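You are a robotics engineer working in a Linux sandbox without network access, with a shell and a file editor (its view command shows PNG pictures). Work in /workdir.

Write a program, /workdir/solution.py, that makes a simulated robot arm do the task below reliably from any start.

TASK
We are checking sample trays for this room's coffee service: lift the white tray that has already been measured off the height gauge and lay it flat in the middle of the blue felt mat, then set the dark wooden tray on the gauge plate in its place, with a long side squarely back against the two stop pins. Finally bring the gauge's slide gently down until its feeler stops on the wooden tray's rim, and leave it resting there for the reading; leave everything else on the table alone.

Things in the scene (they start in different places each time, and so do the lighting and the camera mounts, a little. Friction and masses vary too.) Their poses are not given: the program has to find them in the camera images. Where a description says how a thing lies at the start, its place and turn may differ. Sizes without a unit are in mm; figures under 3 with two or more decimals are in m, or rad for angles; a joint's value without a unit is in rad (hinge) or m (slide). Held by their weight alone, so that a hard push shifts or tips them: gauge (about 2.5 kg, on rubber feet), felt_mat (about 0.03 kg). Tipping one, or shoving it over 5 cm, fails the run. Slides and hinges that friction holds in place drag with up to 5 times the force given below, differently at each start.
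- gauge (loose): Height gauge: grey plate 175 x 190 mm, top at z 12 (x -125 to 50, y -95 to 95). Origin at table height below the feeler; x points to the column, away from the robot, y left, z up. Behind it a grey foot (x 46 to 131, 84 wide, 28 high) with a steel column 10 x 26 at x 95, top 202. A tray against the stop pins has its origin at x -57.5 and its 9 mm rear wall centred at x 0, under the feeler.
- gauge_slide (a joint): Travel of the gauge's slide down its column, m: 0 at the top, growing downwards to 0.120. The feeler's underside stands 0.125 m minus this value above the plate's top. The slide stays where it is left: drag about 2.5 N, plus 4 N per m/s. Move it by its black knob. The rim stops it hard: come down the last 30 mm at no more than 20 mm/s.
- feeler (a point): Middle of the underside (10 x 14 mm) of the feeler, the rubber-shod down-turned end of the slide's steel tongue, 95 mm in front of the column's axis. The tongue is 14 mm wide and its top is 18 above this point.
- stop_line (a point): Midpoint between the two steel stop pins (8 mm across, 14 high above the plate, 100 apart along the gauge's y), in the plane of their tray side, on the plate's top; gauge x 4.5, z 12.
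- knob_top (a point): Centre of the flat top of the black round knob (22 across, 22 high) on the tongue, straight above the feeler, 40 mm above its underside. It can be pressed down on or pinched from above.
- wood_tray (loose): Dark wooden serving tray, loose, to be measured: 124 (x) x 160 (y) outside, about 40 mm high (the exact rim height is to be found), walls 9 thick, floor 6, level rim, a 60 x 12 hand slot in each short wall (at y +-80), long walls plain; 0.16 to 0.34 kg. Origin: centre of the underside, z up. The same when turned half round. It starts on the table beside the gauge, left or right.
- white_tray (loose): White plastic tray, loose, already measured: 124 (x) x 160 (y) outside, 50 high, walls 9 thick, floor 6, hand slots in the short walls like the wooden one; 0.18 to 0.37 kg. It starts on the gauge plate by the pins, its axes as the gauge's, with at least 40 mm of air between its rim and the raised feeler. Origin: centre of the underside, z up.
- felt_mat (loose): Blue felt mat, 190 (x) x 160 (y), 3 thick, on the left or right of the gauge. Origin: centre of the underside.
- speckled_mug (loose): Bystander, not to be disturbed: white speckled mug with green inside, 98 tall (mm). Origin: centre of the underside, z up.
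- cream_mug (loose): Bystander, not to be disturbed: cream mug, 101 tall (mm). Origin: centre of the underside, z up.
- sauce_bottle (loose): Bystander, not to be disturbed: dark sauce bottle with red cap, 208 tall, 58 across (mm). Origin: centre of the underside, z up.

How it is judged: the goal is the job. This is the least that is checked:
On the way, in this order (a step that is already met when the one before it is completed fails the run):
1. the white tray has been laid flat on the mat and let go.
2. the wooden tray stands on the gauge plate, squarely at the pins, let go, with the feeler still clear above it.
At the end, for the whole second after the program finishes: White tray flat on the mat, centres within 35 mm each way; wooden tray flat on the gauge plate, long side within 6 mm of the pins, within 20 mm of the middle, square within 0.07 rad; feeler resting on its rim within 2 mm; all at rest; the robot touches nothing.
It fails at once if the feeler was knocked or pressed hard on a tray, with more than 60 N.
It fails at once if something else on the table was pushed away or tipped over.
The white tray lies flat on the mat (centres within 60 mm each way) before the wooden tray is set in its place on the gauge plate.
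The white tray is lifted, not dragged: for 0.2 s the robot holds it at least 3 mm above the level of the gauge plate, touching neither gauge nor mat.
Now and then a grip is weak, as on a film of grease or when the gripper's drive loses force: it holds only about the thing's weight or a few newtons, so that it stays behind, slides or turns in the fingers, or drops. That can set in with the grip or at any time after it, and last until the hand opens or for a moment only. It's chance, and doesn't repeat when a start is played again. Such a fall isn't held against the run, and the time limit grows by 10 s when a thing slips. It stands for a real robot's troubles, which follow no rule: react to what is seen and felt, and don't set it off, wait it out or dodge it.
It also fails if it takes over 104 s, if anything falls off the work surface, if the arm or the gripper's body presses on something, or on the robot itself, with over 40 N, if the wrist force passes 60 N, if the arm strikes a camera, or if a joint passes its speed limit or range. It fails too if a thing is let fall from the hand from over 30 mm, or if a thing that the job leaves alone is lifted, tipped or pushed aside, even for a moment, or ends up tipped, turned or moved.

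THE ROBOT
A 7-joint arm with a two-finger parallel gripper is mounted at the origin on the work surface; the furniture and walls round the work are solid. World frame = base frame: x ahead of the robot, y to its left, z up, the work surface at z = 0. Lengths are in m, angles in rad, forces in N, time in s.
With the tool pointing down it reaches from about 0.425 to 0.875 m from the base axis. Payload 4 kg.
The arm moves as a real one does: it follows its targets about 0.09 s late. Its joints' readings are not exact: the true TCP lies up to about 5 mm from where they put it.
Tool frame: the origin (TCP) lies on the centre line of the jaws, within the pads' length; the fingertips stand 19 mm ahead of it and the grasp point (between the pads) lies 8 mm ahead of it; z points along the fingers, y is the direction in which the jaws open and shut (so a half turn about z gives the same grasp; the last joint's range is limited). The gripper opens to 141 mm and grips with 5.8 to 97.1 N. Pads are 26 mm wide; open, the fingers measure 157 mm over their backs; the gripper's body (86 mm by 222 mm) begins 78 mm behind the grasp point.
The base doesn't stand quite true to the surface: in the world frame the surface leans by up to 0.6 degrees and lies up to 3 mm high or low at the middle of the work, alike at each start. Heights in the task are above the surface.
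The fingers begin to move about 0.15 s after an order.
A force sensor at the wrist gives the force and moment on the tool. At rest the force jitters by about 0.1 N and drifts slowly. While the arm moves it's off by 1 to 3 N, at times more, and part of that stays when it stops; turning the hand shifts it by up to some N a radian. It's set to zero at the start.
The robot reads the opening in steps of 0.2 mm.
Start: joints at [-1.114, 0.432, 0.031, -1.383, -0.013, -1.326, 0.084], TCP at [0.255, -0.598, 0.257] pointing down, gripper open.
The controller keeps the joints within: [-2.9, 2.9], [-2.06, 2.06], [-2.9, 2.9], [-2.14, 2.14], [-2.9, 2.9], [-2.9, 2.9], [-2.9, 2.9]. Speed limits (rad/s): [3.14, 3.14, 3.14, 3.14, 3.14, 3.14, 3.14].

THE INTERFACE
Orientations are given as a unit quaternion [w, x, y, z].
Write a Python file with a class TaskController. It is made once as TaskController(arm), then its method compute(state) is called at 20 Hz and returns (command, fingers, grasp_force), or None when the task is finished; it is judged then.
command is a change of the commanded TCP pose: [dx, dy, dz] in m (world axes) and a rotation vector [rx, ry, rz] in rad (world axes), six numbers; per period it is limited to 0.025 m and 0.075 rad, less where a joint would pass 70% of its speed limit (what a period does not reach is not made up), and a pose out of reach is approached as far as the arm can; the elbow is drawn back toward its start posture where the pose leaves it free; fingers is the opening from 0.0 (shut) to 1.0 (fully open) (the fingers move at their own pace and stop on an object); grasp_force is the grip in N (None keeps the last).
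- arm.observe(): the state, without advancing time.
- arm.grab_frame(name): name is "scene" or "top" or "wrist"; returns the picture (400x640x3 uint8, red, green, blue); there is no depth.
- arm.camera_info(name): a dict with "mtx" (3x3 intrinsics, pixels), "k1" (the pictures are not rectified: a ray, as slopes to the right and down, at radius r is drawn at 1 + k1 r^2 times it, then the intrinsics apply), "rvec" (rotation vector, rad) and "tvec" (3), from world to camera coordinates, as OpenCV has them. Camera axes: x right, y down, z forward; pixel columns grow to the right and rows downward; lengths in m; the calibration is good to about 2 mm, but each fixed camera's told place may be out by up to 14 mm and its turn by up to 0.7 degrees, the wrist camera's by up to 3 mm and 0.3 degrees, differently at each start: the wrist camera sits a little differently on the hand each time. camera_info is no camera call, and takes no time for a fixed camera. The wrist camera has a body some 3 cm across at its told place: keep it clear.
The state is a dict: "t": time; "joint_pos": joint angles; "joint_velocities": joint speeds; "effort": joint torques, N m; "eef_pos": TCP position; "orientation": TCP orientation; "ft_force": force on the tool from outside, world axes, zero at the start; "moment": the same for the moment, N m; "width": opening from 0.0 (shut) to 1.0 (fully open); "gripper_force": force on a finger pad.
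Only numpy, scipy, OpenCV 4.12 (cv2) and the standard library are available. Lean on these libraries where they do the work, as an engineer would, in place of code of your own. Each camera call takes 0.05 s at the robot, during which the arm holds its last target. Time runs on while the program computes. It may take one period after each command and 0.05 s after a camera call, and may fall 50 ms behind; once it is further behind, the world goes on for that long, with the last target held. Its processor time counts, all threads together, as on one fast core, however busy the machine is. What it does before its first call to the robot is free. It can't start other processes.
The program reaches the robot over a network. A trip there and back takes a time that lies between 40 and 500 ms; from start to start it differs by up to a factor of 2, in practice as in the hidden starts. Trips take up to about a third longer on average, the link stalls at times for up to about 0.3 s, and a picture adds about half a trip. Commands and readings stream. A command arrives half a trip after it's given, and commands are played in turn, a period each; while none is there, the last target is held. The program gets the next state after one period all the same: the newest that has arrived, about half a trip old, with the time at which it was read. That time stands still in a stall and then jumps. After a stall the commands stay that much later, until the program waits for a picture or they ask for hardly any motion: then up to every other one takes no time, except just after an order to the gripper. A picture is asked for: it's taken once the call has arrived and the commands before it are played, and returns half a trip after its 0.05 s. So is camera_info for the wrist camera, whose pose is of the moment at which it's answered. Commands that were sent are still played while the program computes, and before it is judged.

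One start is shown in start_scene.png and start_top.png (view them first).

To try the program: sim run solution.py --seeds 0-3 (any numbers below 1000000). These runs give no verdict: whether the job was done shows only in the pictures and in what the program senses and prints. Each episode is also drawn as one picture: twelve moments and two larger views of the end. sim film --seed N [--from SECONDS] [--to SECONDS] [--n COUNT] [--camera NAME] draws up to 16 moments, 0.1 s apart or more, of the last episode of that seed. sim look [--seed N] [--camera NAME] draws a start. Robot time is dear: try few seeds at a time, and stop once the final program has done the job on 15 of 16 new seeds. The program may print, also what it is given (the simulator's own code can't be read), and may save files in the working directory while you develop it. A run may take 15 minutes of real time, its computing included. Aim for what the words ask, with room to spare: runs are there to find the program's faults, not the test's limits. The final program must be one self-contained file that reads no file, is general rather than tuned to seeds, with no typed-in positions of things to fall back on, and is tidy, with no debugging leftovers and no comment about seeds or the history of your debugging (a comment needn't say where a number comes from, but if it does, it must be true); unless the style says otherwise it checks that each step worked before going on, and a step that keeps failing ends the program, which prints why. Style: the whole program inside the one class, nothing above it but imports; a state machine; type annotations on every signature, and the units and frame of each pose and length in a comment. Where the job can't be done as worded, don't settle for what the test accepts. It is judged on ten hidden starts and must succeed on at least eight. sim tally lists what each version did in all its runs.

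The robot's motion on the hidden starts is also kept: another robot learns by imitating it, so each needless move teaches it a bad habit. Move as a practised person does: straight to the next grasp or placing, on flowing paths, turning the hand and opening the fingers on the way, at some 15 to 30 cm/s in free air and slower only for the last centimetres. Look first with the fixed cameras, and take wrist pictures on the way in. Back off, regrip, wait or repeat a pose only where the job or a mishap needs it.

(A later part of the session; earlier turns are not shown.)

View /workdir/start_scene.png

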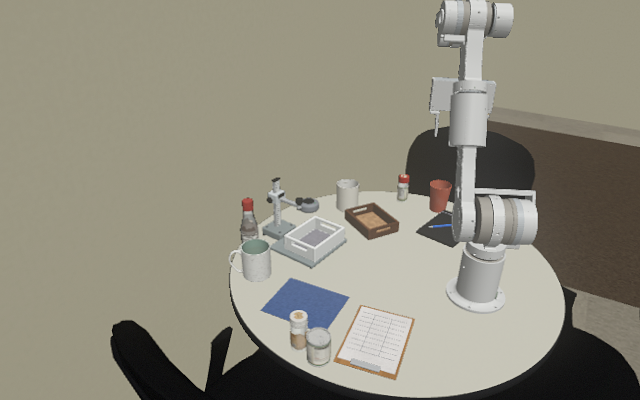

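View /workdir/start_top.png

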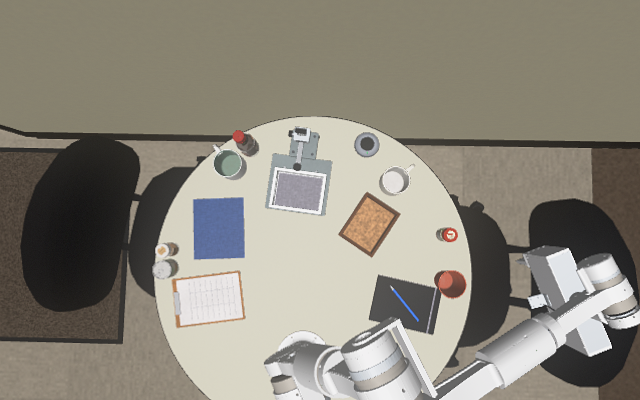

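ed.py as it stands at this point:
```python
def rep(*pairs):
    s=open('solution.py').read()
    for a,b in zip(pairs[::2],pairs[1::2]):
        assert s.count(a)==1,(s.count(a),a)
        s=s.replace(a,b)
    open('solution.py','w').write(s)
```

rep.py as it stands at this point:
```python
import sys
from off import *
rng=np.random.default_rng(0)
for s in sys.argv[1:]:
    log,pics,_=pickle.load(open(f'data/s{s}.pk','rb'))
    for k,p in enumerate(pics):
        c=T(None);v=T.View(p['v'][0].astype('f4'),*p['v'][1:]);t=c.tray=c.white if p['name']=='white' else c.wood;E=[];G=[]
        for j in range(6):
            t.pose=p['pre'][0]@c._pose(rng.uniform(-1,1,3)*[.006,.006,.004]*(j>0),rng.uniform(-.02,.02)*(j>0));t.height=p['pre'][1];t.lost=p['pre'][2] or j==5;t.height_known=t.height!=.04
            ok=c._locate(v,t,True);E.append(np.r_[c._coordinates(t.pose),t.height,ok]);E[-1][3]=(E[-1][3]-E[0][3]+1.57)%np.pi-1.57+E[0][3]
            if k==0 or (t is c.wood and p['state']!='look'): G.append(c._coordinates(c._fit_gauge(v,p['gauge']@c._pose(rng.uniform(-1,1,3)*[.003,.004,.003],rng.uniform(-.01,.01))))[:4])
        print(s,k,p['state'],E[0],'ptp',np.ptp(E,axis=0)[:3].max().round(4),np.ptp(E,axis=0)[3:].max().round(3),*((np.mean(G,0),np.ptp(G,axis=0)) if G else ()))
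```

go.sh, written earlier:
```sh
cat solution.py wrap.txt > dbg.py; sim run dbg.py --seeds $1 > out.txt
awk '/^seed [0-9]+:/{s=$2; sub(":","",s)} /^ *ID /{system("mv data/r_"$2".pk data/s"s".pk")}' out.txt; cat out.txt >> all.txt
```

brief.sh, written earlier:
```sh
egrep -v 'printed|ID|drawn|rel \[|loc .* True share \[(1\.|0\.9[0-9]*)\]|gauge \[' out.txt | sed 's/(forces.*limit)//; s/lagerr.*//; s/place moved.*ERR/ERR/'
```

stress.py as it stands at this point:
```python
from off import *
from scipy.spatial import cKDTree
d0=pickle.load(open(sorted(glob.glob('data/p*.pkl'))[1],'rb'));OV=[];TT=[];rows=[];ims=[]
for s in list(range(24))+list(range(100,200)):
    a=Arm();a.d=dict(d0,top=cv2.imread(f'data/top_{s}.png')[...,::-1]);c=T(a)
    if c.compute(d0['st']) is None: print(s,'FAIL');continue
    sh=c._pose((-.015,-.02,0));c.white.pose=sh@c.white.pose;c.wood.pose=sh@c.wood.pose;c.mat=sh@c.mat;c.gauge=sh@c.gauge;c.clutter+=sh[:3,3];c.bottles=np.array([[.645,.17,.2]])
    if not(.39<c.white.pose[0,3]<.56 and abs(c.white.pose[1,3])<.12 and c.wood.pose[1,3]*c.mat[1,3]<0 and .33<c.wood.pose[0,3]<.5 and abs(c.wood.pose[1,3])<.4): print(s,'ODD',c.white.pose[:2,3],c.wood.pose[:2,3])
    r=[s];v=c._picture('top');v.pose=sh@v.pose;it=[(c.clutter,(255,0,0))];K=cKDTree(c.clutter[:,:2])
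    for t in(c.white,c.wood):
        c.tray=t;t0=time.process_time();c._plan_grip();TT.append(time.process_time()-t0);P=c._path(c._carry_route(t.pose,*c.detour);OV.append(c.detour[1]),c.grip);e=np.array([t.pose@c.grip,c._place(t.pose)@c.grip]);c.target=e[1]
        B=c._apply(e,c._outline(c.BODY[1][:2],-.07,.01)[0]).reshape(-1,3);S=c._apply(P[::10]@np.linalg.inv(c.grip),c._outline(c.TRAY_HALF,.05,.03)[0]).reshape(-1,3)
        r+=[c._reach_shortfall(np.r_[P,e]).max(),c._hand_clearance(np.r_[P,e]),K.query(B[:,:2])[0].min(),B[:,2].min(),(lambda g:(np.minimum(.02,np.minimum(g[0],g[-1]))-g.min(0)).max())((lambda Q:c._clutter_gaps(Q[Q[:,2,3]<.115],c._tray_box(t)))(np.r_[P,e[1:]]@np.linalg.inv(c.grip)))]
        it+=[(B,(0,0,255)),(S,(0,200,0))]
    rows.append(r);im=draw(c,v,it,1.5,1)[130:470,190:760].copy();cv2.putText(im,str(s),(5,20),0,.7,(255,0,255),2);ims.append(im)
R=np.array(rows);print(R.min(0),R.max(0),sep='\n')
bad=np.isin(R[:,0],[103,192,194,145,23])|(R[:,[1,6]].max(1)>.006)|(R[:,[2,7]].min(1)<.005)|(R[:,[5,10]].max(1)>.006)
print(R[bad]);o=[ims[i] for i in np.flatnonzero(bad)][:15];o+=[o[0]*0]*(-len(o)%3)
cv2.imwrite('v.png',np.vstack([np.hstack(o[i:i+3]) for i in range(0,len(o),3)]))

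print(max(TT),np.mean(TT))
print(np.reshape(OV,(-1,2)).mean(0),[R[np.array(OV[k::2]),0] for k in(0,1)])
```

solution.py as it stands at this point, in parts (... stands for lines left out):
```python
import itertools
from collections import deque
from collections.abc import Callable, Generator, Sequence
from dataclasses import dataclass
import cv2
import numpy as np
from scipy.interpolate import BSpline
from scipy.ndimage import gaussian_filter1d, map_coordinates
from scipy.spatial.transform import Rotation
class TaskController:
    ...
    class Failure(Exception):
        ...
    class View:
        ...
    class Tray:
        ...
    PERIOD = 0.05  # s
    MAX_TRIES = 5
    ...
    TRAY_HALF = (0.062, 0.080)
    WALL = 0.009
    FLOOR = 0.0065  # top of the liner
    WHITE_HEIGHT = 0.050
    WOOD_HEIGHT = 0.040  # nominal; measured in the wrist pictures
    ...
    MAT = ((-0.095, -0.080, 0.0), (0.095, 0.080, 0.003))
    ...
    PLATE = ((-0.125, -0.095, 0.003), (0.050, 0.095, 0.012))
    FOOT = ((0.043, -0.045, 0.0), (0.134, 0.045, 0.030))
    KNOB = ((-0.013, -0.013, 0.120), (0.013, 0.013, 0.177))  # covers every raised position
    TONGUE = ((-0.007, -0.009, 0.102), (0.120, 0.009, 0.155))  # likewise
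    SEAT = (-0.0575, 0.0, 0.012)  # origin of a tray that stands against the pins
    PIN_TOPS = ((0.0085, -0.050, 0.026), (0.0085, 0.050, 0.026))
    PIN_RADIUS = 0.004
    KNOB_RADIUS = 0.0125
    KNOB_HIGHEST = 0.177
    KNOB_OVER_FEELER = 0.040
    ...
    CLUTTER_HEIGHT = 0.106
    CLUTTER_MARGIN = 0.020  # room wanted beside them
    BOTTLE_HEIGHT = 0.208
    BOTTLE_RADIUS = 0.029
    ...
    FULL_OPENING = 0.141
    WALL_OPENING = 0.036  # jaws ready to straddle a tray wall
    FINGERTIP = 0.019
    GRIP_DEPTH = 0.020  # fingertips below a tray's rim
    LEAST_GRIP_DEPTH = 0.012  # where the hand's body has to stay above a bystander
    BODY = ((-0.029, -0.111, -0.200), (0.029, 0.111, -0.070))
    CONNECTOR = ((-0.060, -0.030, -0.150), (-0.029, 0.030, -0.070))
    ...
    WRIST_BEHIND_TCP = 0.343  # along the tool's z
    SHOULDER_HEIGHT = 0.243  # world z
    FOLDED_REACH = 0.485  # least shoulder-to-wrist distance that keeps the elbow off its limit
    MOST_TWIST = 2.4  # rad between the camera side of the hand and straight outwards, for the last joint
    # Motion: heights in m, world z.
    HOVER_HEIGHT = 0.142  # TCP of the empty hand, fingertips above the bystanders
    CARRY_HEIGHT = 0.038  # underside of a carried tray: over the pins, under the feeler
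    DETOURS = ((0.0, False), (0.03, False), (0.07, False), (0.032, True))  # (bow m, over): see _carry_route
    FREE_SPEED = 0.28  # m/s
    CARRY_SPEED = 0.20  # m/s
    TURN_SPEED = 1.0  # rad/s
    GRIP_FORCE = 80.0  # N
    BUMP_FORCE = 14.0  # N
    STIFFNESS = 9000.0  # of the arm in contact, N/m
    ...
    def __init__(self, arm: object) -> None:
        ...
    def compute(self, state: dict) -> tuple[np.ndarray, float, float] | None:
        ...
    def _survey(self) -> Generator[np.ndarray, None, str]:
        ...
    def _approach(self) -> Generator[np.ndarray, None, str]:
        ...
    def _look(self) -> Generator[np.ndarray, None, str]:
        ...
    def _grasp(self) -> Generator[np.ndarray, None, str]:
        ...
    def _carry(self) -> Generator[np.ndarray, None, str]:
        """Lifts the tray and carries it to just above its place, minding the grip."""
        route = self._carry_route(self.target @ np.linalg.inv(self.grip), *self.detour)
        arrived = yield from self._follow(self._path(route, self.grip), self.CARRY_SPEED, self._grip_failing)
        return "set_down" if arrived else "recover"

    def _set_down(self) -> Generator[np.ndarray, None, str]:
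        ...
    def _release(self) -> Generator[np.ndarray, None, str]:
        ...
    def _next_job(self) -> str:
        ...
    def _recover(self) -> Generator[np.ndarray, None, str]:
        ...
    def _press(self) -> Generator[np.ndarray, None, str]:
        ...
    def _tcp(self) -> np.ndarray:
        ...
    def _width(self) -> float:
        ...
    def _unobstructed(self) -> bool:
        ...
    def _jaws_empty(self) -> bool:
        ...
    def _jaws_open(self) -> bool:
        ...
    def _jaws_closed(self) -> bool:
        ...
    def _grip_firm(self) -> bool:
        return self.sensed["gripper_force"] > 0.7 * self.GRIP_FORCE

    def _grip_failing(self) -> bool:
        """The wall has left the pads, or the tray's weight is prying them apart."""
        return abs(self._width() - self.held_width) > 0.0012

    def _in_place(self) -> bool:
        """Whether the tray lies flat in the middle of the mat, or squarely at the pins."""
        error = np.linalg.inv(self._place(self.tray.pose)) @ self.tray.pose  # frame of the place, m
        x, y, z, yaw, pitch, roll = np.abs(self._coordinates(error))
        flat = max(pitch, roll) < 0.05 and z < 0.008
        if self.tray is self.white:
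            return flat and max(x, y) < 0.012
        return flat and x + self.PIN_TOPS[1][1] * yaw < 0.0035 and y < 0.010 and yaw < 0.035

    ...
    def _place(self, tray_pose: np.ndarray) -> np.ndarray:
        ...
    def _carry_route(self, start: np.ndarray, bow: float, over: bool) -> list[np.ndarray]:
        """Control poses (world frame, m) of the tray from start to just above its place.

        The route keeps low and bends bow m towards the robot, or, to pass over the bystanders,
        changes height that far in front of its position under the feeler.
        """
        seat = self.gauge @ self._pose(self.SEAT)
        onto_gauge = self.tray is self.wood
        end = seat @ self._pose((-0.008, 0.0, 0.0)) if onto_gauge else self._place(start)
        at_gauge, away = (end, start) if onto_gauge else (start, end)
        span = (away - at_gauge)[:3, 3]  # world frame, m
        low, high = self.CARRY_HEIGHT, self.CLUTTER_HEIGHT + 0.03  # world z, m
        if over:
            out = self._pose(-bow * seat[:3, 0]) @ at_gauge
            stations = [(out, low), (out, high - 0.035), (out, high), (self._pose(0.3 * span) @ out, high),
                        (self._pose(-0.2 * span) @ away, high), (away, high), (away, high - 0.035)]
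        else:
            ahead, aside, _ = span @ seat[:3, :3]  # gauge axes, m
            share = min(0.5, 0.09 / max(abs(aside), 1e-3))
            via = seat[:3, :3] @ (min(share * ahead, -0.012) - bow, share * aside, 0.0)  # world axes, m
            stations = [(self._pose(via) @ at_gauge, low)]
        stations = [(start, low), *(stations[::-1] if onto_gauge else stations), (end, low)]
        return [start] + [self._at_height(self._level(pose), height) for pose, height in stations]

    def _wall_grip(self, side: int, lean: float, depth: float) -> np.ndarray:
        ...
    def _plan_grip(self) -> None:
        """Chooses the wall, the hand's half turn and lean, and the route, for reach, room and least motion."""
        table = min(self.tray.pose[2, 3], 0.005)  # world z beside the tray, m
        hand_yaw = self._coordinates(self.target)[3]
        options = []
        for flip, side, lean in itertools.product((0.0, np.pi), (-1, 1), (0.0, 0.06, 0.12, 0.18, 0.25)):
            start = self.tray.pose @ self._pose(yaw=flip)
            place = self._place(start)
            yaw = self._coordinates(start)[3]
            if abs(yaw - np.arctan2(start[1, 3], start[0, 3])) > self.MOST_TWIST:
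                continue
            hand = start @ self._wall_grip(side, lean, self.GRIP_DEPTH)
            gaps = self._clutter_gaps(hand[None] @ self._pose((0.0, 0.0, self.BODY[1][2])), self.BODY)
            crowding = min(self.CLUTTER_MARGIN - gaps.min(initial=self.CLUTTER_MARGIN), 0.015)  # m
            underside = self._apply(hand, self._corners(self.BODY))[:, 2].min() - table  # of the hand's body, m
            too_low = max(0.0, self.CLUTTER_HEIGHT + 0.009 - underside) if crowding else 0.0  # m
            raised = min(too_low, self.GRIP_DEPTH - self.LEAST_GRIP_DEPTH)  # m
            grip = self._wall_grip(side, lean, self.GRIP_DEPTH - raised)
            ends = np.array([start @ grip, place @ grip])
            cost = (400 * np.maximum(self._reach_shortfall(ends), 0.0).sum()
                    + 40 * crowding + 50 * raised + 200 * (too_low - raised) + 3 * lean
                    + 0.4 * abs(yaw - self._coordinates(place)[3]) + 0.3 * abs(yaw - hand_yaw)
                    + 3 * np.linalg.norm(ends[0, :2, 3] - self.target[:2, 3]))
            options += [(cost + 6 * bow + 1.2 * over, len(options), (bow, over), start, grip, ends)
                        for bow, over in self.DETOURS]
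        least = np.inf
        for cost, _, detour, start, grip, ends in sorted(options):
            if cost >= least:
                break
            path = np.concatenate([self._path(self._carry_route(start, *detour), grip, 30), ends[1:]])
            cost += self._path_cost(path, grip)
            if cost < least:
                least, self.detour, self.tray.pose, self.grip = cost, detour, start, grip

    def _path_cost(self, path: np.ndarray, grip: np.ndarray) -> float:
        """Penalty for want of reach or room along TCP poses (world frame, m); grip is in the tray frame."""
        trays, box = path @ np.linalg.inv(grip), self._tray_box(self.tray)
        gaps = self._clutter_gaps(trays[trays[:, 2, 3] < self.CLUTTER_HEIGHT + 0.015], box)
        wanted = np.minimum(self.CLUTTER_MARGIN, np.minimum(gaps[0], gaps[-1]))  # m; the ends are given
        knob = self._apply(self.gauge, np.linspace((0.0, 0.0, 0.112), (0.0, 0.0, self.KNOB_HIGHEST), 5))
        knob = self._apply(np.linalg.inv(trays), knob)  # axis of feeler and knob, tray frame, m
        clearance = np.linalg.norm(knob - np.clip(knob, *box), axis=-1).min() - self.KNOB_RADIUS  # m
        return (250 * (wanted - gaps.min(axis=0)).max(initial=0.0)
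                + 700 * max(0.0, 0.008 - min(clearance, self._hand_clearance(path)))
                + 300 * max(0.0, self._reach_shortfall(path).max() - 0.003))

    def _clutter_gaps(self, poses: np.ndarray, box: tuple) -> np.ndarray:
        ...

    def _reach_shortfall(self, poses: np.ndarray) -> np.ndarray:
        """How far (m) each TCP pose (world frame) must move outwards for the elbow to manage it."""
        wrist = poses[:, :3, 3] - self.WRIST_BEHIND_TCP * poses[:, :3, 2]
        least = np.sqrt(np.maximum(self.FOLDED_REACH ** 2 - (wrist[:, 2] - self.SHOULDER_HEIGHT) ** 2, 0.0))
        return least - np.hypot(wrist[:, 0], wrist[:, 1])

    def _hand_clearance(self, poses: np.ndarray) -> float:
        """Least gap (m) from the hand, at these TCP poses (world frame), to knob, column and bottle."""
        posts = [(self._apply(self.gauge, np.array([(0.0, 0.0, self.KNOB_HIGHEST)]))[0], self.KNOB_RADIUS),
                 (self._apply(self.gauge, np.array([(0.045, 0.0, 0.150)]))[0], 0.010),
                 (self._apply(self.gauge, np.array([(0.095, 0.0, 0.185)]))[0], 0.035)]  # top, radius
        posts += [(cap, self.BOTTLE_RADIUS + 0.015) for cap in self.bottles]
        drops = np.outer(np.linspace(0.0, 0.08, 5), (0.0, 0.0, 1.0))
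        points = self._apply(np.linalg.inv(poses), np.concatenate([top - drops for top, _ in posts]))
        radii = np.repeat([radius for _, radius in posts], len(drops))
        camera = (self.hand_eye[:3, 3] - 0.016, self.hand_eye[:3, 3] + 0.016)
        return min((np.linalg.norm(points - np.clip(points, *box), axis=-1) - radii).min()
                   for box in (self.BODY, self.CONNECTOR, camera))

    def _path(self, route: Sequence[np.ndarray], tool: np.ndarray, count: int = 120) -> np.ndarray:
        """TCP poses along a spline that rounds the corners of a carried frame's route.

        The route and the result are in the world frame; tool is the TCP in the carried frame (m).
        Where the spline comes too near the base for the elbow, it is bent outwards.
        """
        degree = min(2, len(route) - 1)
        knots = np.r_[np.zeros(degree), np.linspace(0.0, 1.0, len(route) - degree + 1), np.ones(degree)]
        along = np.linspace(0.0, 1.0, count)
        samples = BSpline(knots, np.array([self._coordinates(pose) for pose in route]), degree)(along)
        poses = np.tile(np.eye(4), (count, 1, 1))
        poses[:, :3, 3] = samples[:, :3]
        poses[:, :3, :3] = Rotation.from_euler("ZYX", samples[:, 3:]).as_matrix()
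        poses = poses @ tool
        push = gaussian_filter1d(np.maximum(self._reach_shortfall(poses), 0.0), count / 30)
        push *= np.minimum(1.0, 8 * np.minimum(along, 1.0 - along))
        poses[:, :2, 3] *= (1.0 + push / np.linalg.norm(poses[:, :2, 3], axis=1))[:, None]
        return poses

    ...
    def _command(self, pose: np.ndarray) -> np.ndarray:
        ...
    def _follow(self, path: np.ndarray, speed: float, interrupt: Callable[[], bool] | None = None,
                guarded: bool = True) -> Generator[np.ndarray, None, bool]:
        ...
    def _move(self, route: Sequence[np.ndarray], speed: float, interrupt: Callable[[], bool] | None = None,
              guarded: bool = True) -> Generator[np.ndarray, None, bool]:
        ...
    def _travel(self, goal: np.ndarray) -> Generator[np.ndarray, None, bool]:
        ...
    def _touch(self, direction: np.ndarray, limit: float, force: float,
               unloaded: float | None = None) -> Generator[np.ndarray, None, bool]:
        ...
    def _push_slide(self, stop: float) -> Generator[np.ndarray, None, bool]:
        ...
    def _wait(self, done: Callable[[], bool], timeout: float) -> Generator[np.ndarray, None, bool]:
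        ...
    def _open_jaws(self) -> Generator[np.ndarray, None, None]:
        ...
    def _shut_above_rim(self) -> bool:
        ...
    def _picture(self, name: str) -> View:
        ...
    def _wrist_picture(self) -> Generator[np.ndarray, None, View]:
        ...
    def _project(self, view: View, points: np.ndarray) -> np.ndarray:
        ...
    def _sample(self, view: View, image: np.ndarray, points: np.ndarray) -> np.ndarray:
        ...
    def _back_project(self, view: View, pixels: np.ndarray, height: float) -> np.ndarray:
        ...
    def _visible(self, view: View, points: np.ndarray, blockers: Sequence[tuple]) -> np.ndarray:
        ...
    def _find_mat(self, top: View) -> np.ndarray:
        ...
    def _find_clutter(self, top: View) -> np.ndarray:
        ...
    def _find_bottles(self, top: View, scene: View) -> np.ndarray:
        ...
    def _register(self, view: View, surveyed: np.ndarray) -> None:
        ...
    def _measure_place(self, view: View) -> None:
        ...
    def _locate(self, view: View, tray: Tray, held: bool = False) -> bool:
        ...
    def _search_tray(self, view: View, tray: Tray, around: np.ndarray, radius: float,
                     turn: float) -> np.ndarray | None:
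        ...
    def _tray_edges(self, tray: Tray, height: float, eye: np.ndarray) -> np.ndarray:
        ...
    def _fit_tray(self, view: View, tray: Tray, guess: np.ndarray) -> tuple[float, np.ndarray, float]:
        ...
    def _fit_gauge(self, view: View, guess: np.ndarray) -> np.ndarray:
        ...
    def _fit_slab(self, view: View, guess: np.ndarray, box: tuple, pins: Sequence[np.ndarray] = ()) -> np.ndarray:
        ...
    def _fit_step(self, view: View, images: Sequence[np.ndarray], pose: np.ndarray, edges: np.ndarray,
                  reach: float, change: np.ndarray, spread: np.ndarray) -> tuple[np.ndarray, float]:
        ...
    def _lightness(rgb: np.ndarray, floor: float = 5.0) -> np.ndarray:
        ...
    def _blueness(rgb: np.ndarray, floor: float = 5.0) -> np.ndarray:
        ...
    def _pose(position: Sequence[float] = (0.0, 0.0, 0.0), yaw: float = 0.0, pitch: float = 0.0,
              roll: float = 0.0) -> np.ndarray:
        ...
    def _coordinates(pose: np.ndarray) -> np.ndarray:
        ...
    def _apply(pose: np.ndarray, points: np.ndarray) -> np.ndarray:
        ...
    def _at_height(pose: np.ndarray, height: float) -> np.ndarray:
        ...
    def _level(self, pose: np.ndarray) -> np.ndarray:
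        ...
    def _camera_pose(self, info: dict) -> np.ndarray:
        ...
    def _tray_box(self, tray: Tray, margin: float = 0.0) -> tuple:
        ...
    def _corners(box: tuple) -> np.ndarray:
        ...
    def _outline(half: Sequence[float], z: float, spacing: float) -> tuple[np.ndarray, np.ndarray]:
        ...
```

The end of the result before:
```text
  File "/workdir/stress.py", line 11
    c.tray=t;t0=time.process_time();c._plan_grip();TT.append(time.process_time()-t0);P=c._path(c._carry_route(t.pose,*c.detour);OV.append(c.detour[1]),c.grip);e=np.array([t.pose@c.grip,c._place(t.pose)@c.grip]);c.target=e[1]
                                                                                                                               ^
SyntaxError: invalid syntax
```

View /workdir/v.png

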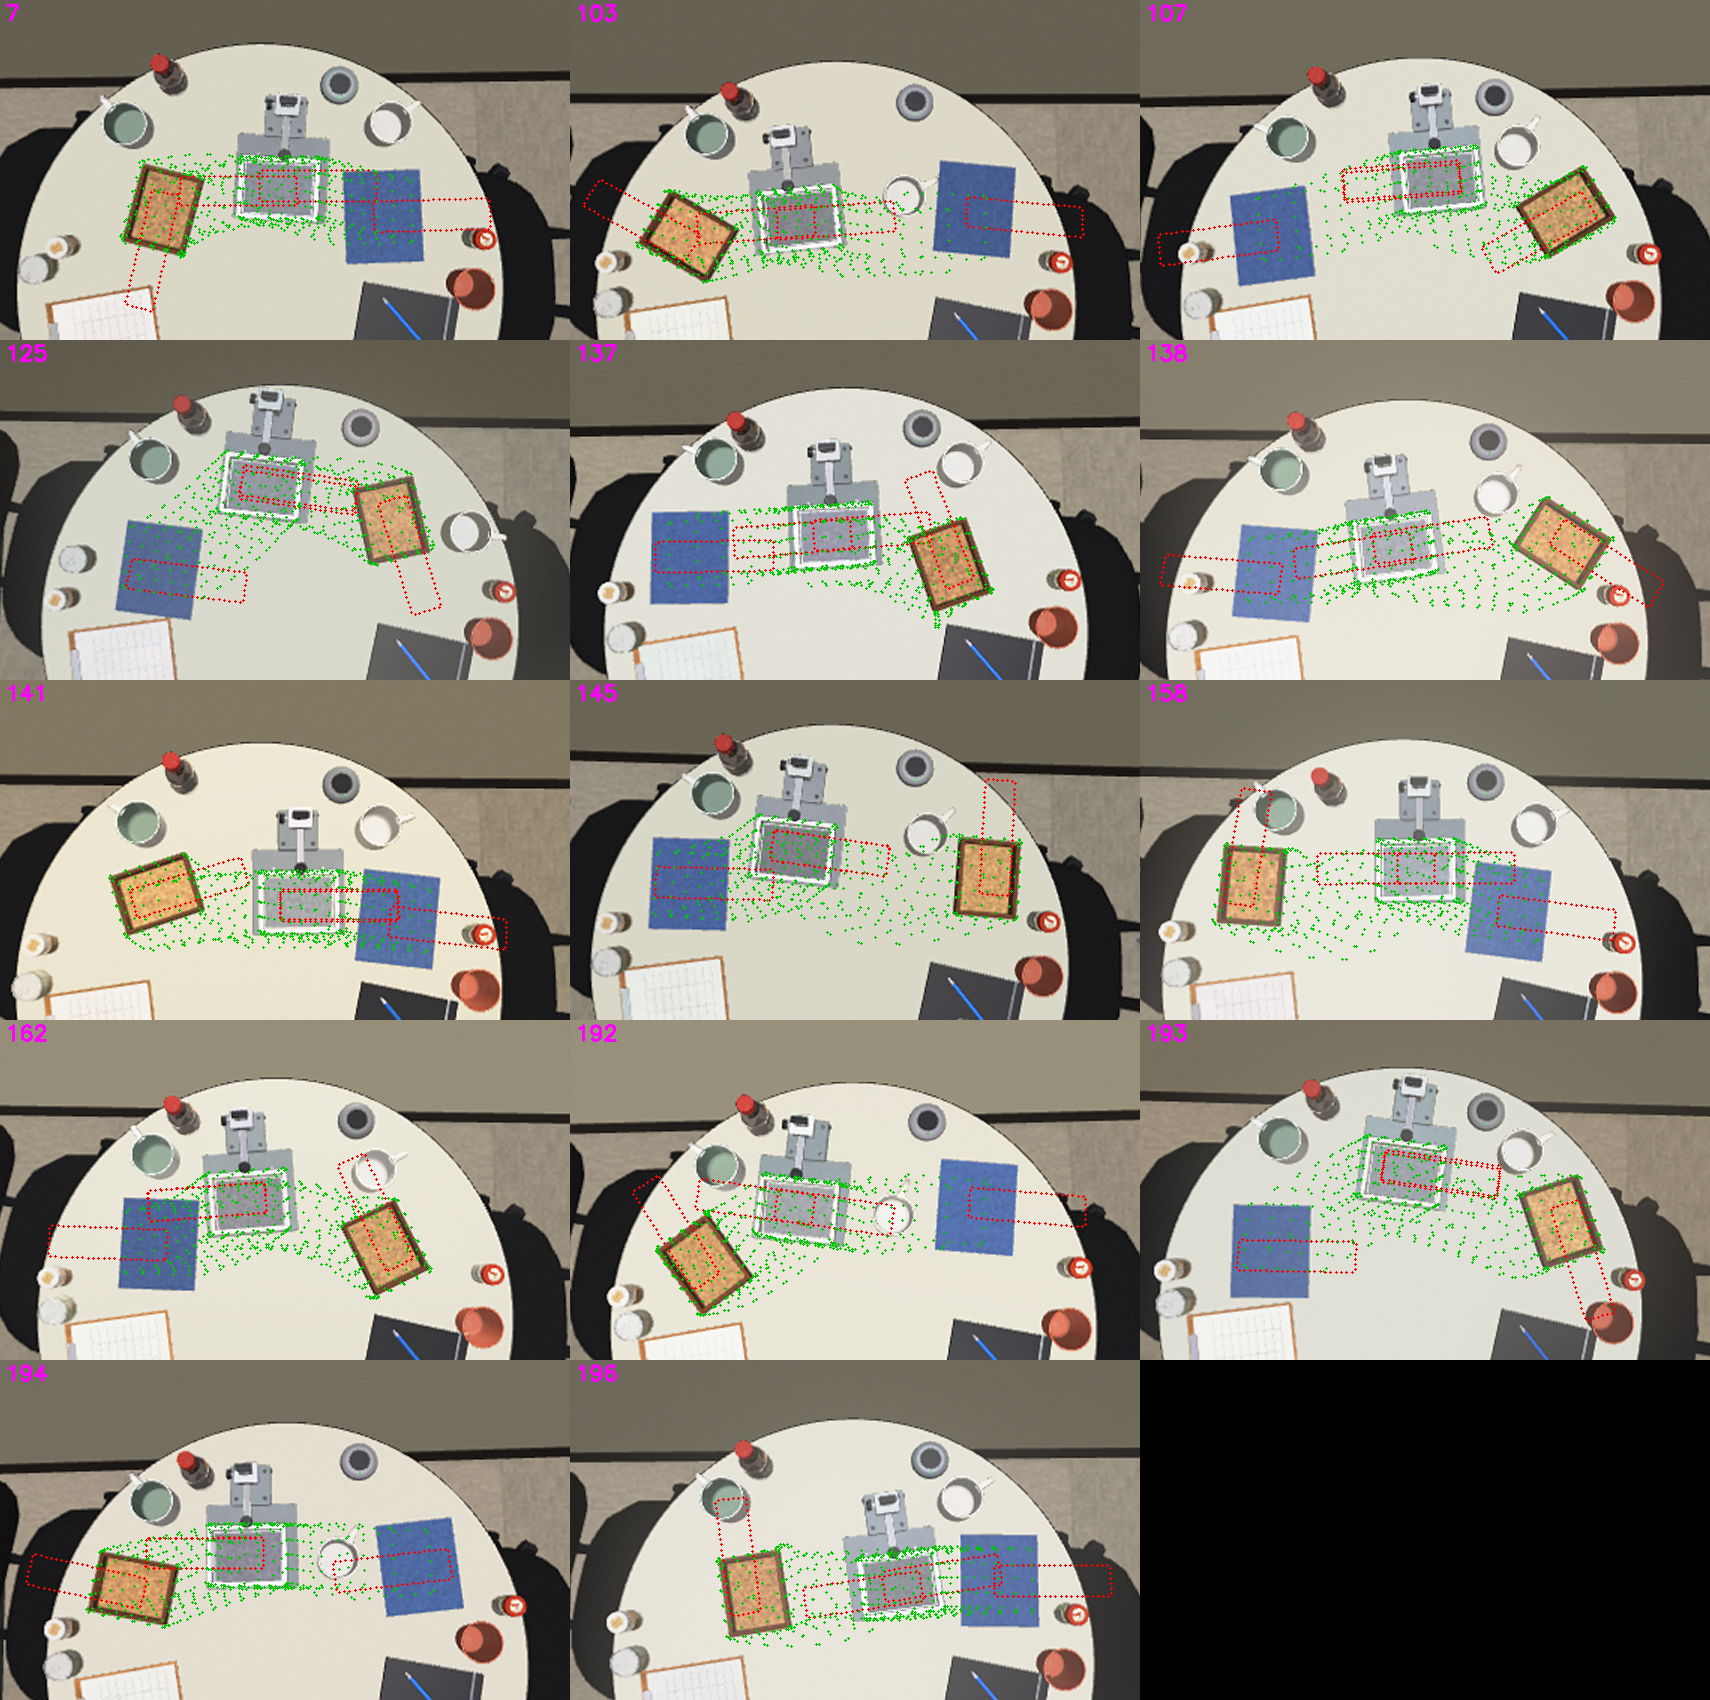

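```bash
cd /workdir; sed -i 's/;OV.append(c.detour\[1\]),c.grip)/,c.grip);OV.append(c.detour[1])/' stress.py; OPENBLAS_NUM_THREADS=1 python3 stress.py
```

View /workdir/v.png

```text
109 ODD [ 0.3895 -0.1038] [ 0.3923 -0.3418]
196 ODD [ 0.3942 -0.1393] [0.3748 0.1534]
[ 0.     -0.082  -0.003   0.0001  0.1121 -0.0378 -0.0649 -0.0079  0.0001  0.0991 -0.0267]
[199.       0.0046   0.016    0.0914   0.122    0.0038   0.0045   0.016    0.0745   0.115    0.0084]
[[  7.      -0.0219   0.016    0.0007   0.122   -0.0156  -0.0015  -0.0079   0.012    0.115   -0.0024]
 [ 23.      -0.0094   0.0118   0.0015   0.1154  -0.0273  -0.0088   0.016    0.001    0.115    0.0033]
 [103.       0.0021   0.0118   0.0007   0.1154   0.      -0.0041   0.0114   0.0022   0.1104   0.0023]
 [109.       0.0011   0.0108   0.049    0.1121   0.      -0.0046   0.0114   0.0006   0.1104   0.0084]
 [125.      -0.0182  -0.003    0.0008   0.122   -0.0023  -0.0379   0.016    0.0307   0.109    0.    ]
 [145.       0.0006   0.016    0.0324   0.122    0.0038  -0.0111   0.016    0.0001   0.115    0.    ]
 [192.       0.0011   0.0122   0.0007   0.1201   0.      -0.0179   0.016    0.0009   0.115    0.    ]
 [194.       0.002    0.016    0.0009   0.122   -0.0018   0.0007   0.016    0.0038   0.115    0.    ]]
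0.07499099500000006 0.01811445554435487
[0.0484 0.3306] [array([103., 157., 167., 182., 192., 194.]), array([  1.,   3.,   5.,   6.,  10.,  12.,  20.,  21.,  22., 100., 101., 107., 110., 114., 117., 119., 120., 123., 124., 128., 130., 137., 138., 139., 141., 144., 145., 146., 152., 157., 162., 167.,
       177., 182., 183., 187., 190., 192., 193., 195., 196.])]
```

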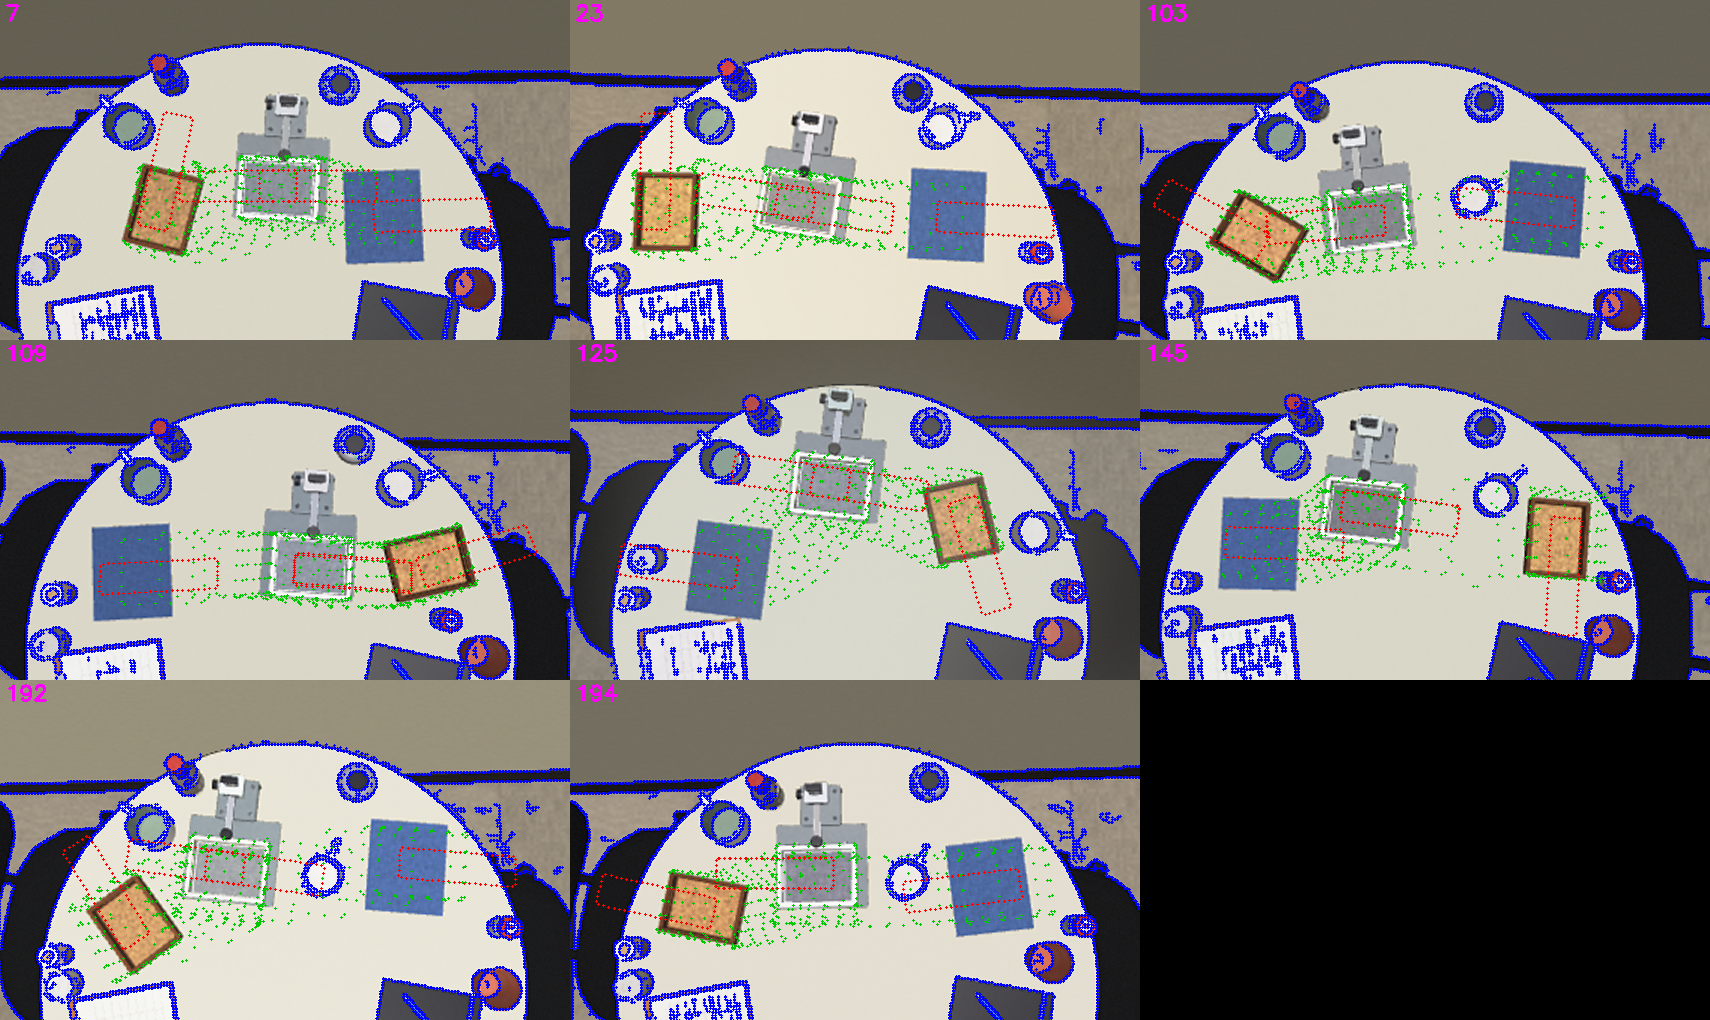

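```bash
cd /workdir; python3 - <<'E'
from ed import rep
s=open('solution.py').read()
def part(a,b): return s[s.index(a):s.index(b)]
rep('''-0.012) - bow, share''','''-0.012) - bow / 2, share''','''@ at_gauge, low)]
''','''@ at_gauge, low)]
            if bow:
                stations.append((self._pose(-0.15 * span - bow * seat[:3, 0]) @ away, low))
''','(0.03, False), (0.07, False)','(0.025, False), (0.05, False), (0.08, False)','1.2 * over','1.5 * over',
'    DETOURS = (','    # Ways to carry a tray: (bow in m, whether it goes over the bystanders).\n    DETOURS = (','  # (bow m, over): see _carry_route','',
part('        knob = self._apply(self.gauge, np.lins','        return (250 *'),'''        clearance = min(self._clearance(trays, [box]), self._hand_clearance(path))  # m
''','min(clearance, self._hand_clearance(path))','clearance',
part('    def _hand_clearance','    def _path(self'),'''    def _hand_clearance(self, poses: np.ndarray) -> float:
        """Least gap (m) from the hand and its camera, at these TCP poses (world frame), to the tall things."""
        camera = (self.hand_eye[:3, 3] - 0.016, self.hand_eye[:3, 3] + 0.016)  # tool frame, m
        return self._clearance(poses, [self.BODY, self.CONNECTOR, camera])

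    def _clearance(self, poses: np.ndarray, boxes: Sequence[tuple]) -> float:
        """Least gap (m) from boxes, at these poses (world frame), to knob, tongue, column and bottle."""
        tops = self._apply(self.gauge, np.array([(0.0, 0.0, self.KNOB_HIGHEST), (0.045, 0.0, 0.177), (0.095, 0.0, 0.185)]))
        tops = np.concatenate([tops, self.bottles])  # of upright posts, world frame, m
        radii = [self.KNOB_RADIUS, 0.010, 0.035] + [self.BOTTLE_RADIUS + 0.015] * len(self.bottles)  # m
        drops = np.linspace((0.0, 0.0, 0.0), (0.0, 0.0, 0.065), 5)  # down each post, m
        points = self._apply(np.linalg.inv(poses), (tops[:, None] - drops).reshape(-1, 3))
        return min((np.linalg.norm(points - np.clip(points, *box), axis=-1) - np.repeat(radii, len(drops))).min()
                   for box in boxes)

''','self.CARRY_SPEED, self._grip_failing)','self.CARRY_SPEED, self._must_stop)',
'''    def _in_place(''','''    def _must_stop(self) -> bool:
        """The carried tray is gone, or it is slipping where it is low enough to be put down."""
        underside = (self.target @ np.linalg.inv(self.grip))[2, 3]  # world z, m
        return self._jaws_empty() or (self._grip_failing() and underside < 1.5 * self.CARRY_HEIGHT)

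    def _in_place(''')
E
OPENBLAS_NUM_THREADS=1 python3 stress.py; for s in 5 12 15 145 192 196; do sh go.sh $s; sh brief.sh; done; grep drawn all.txt | tail -6; sim tally | tail -2
```

```text
109 ODD [ 0.3895 -0.1038] [ 0.3923 -0.3418]
196 ODD [ 0.3942 -0.1393] [0.3748 0.1534]
[ 0.     -0.082  -0.003   0.0001  0.1121 -0.0378 -0.0649 -0.0074  0.0001  0.0991 -0.0267]
[199.       0.0064   0.016    0.0914   0.122    0.0032   0.0045   0.016    0.0745   0.115    0.0084]
[[  7.      -0.0219   0.016    0.0007   0.122   -0.0156  -0.0071  -0.0074   0.012    0.115   -0.0024]
 [ 23.      -0.0094   0.0118   0.0015   0.1154  -0.0273  -0.0088   0.016    0.001    0.115    0.0033]
 [100.       0.0064   0.0108   0.0577   0.1121   0.001    0.0012   0.0104   0.001    0.1071   0.0001]
 [103.       0.0021   0.0118   0.0007   0.1154   0.      -0.0041   0.0114   0.0022   0.1104   0.0023]
 [109.       0.0011   0.0108   0.049    0.1121   0.      -0.0046   0.0114   0.0006   0.1104   0.0084]
 [113.      -0.0331   0.016    0.0004   0.122    0.0031  -0.0561   0.016    0.0031   0.115    0.0076]
 [116.      -0.0076   0.016    0.0005   0.122    0.      -0.0144   0.0121   0.0016   0.115    0.0062]
 [118.      -0.0059   0.016    0.0009   0.122    0.      -0.0132   0.0116   0.0501   0.1071   0.007 ]
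 [125.      -0.0116  -0.003    0.0008   0.122    0.0023  -0.0217   0.016    0.0307   0.109    0.    ]
 [145.      -0.0185   0.016    0.0324   0.122    0.      -0.0111   0.016    0.0001   0.115    0.    ]
 [192.       0.0011   0.0122   0.0007   0.1201   0.      -0.0179   0.016    0.0009   0.115    0.    ]
 [194.       0.002    0.016    0.0009   0.122   -0.0018  -0.0047   0.016    0.0038   0.115    0.0051]]
0.10093125599999908 0.024901984665322657
[0.0887 0.3145] [array([  0., 103., 110., 114., 145., 157., 167., 182., 189., 192., 194.]), array([  3.,   6.,  10.,  12.,  19.,  21.,  22., 106., 107., 114., 119., 120., 121., 123., 124., 128., 130., 131., 137., 139., 141., 143., 145., 146., 152., 157., 161., 162., 167., 174., 177., 182.,
       187., 190., 192., 193., 195., 196., 198.])]
seed 5: ran (35.78 s, 0.54 s of it while the program computed)
  peaks : {'wrist_N': 15.81, 'joint_speed': 0.21}
    3.9 grasp [-0.0033 -0.0755  0.049 ] (0.05, False) lean 0.06 tray [ 0.4994 -0.0481  0.0111 -0.0699  0.      0.    ]
      loc set_down True share [0.57 0.98] d [ 0.0016 -0.0008  0.     -0.0015  0.0029 -0.0095] 0.05 
      touch [-0. -0. -1.] True 0.0048
      ERR [-0.0006  0.0007  0.0013 -0.001   0.      0.    ]
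    15.7 grasp [0.     0.0755 0.045 ] (0.05, False) lean -0.0 tray [ 0.3953 -0.2662  0.0018 -1.4186  0.      0.    ]
      touch [ 1.  -0.1  0. ] True 0.0046
      touch [-0. -0. -1.] True 0.0056
      ERR [ 0.0001 -0.0016  0.0009 -0.0064  0.      0.    ]
      push True 0.0012 [-2.0104 -0.9183 10.8837]
    The feeler rests on the rim, seen to be 40.0 mm high.
    SUM clear 0.0073 q4 -2.103 {'survey': 0, 'approach': 8, 'look': 2, 'grasp': 3, 'carry': 5, 'set_down': 8, 'release': 14, 'press': 16, 'done': 1}
1 run
seed 12: ran (39.19 s, 0.47 s of it while the program computed)
  peaks : {'wrist_N': 16.94, 'joint_speed': 0.43}
    4.5 grasp [ 0.     -0.0755  0.049 ] (0.0, False) lean -0.0 tray [ 0.534   0.0265  0.0125 -0.1088  0.      0.    ]
      touch [-0. -0. -1.] True 0.0033
      ERR [-0.001   0.0009  0.0014 -0.0016  0.      0.    ]
    16.5 grasp [0.     0.0755 0.045 ] (0.032, True) lean -0.0 tray [ 0.3884  0.2747 -0.0002 -1.1614  0.      0.    ]
      touch [ 1.  -0.1  0. ] True 0.0046
      touch [-0. -0. -1.] True 0.0062
      ERR [ 0.0001  0.0034  0.0009 -0.0034  0.      0.    ]
      push True -0.0016 [-6.0609 -1.2367 10.4435]
    The feeler rests on the rim, seen to be 40.1 mm high.
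    SUM clear 0.0036 q4 -2.092 {'survey': 0, 'approach': 5, 'look': 4, 'grasp': 4, 'carry': 6, 'set_down': 8, 'release': 14, 'press': 17, 'done': 0}
1 run
seed 15: ran (38.99 s, 0.58 s of it while the program computed)
  peaks : {'wrist_N': 16.38, 'joint_speed': 0.26}
    4.0 grasp [ 0.     -0.0755  0.049 ] (0.0, False) lean -0.0 tray [ 0.5134 -0.0188  0.0134 -0.1423  0.      0.    ]
    The grip on the white tray failed: taking it again.
      touch [ 0.  0. -1.] False 0.0
    8.5 grasp [ 0.     -0.0755  0.049 ] (0.0, False) lean -0.0 tray [ 0.5105 -0.0301  0.0135 -0.1437  0.      0.    ]
      loc set_down True share [0.54 1.  ] d [ 0.0008  0.0024 -0.0002 -0.0008  0.0113 -0.0183] 0.05 
      touch [-0. -0. -1.] True 0.0022
      ERR [-0.0003  0.0009  0.0023 -0.0022  0.      0.    ]
    18.6 grasp [-0.0105 -0.0755  0.0395] (0.08, False) lean 0.12 tray [ 0.417   0.2782 -0.0006 -0.1085  0.      0.    ]
      loc set_down True share [0.34 0.99] d [ 0.0008  0.0026  0.0002 -0.0022  0.0102 -0.0062] 0.0407 
      touch [ 1.  -0.1  0. ] True 0.0045
      touch [-0. -0. -1.] True 0.0058
      ERR [-0.0006  0.0013  0.0001  0.0097  0.      0.    ]
      push True -0.0022 [-3.3966 -0.9239 12.1696]
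    The feeler rests on the rim, seen to be 40.7 mm high.
    SUM clear 0.0077 q4 -2.098 {'survey': 0, 'approach': 5, 'look': 6, 'grasp': 3, 'carry': 8, 'recover': 9, 'set_down': 9, 'release': 15, 'press': 17, 'done': 1}
1 run
seed 145: ran (44.08 s, 0.75 s of it while the program computed)
  peaks : {'wrist_N': 15.95, 'joint_speed': 0.49}
    4.3 grasp [-0.0033 -0.0755  0.049 ] (0.032, True) lean 0.06 tray [ 0.4749  0.0592  0.0133 -0.0789  0.      0.    ]
    The grip on the white tray failed: taking it again.
      touch [ 0.  0. -1.] False 0.0
    8.7 grasp [-0.0033 -0.0755  0.049 ] (0.032, True) lean 0.06 tray [ 0.4752  0.0601  0.0134 -0.0775  0.      0.    ]
      touch [-0. -0. -1.] True 0.003
      ERR [-0.0018 -0.0006  0.0015 -0.0022  0.      0.    ]
    21.1 grasp [0.     0.0755 0.045 ] (0.032, True) lean -0.0 tray [ 0.4297 -0.3407  0.0043  1.5152  0.      0.    ]
      touch [ 1.  -0.1  0. ] True 0.0052
      touch [-0. -0. -1.] True 0.0058
      ERR [ 0.0002  0.0037  0.0016 -0.0031  0.      0.    ]
      push True -0.0021 [-2.3479  0.4555 10.4558]
    The feeler rests on the rim, seen to be 40.2 mm high.
    SUM clear 0.0122 q4 -2.080 {'survey': 0, 'approach': 6, 'look': 3, 'grasp': 3, 'carry': 6, 'recover': 3, 'set_down': 9, 'release': 17, 'press': 16, 'done': 1}
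1 run
seed 192: ran (38.11 s, 0.61 s of it while the program computed)
  peaks : {'wrist_N': 17.18, 'joint_speed': 0.42}
    4.3 grasp [ 0.     -0.0755  0.049 ] (0.032, True) lean -0.0 tray [ 0.4825  0.0804  0.01   -0.1215  0.      0.    ]
      loc set_down True share [0.49 0.98] d [ 0.0021 -0.0006  0.0011 -0.0007  0.0049 -0.0155] 0.05 
      touch [-0. -0. -1.] True 0.0029
      ERR [-0.001   0.0005  0.0014 -0.0034  0.      0.    ]
    17.5 grasp [0.     0.0755 0.045 ] (0.032, True) lean -0.0 tray [ 0.3785  0.2712 -0.0016 -0.9444  0.      0.    ]
      touch [ 1.  -0.1  0. ] True 0.005
      touch [-0. -0. -1.] True 0.005
      ERR [0.0004 0.0038 0.0027 0.0003 0.     0.    ]
      push True 0.0002 [-2.4783 -0.337  12.046 ]
    The feeler rests on the rim, seen to be 40.0 mm high.
    SUM clear 0.0094 q4 -2.087 {'survey': 0, 'approach': 5, 'look': 1, 'grasp': 5, 'carry': 9, 'set_down': 8, 'release': 14, 'press': 17, 'done': 0}
1 run
seed 196: ran (38.75 s, 0.53 s of it while the program computed)
  peaks : {'wrist_N': 18.89, 'joint_speed': 0.24}
    3.9 grasp [-0.0033 -0.0755  0.049 ] (0.0, False) lean 0.06 tray [ 0.3984 -0.124   0.0114  0.1213  0.      0.    ]
      touch [-0. -0. -1.] True 0.0025
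      ERR [-0.0012  0.0009  0.0018  0.0007  0.      0.    ]
    15.5 grasp [-0.0033 -0.0755  0.0469] (0.032, True) lean 0.06 tray [ 0.3887  0.1731 -0.0028  1.7323  0.      0.    ]
      touch [1.  0.1 0. ] True 0.0045
      touch [-0. -0. -1.] True 0.0075
      ERR [-0.0003  0.0006  0.0011  0.007   0.      0.    ]
      push True 0.0024 [-2.1207 -0.4234 11.5928]
    The feeler rests on the rim, seen to be 40.9 mm high.
    SUM clear 0.0077 q4 -2.115 {'survey': 0, 'approach': 3, 'look': 3, 'grasp': 5, 'carry': 5, 'set_down': 9, 'release': 19, 'press': 19, 'done': 1}
1 run
seed 5 drawn, picture: /workdir/pics/film_23_5.png
seed 12 drawn, picture: /workdir/pics/film_24_12.png
seed 15 drawn, picture: /workdir/pics/film_25_15.png
seed 145 drawn, picture: /workdir/pics/film_26_145.png
seed 192 drawn, picture: /workdir/pics/film_27_192.png
seed 196 drawn, picture: /workdir/pics/film_28_196.png
version 7, dbg.py: 6 runs, on seeds 5,12,15,145,192,196; peak wrist force 19 N, highest fall 0 mm, largest shift of a thing to be left alone 0 mm
The program as it stands hasn't run.
```

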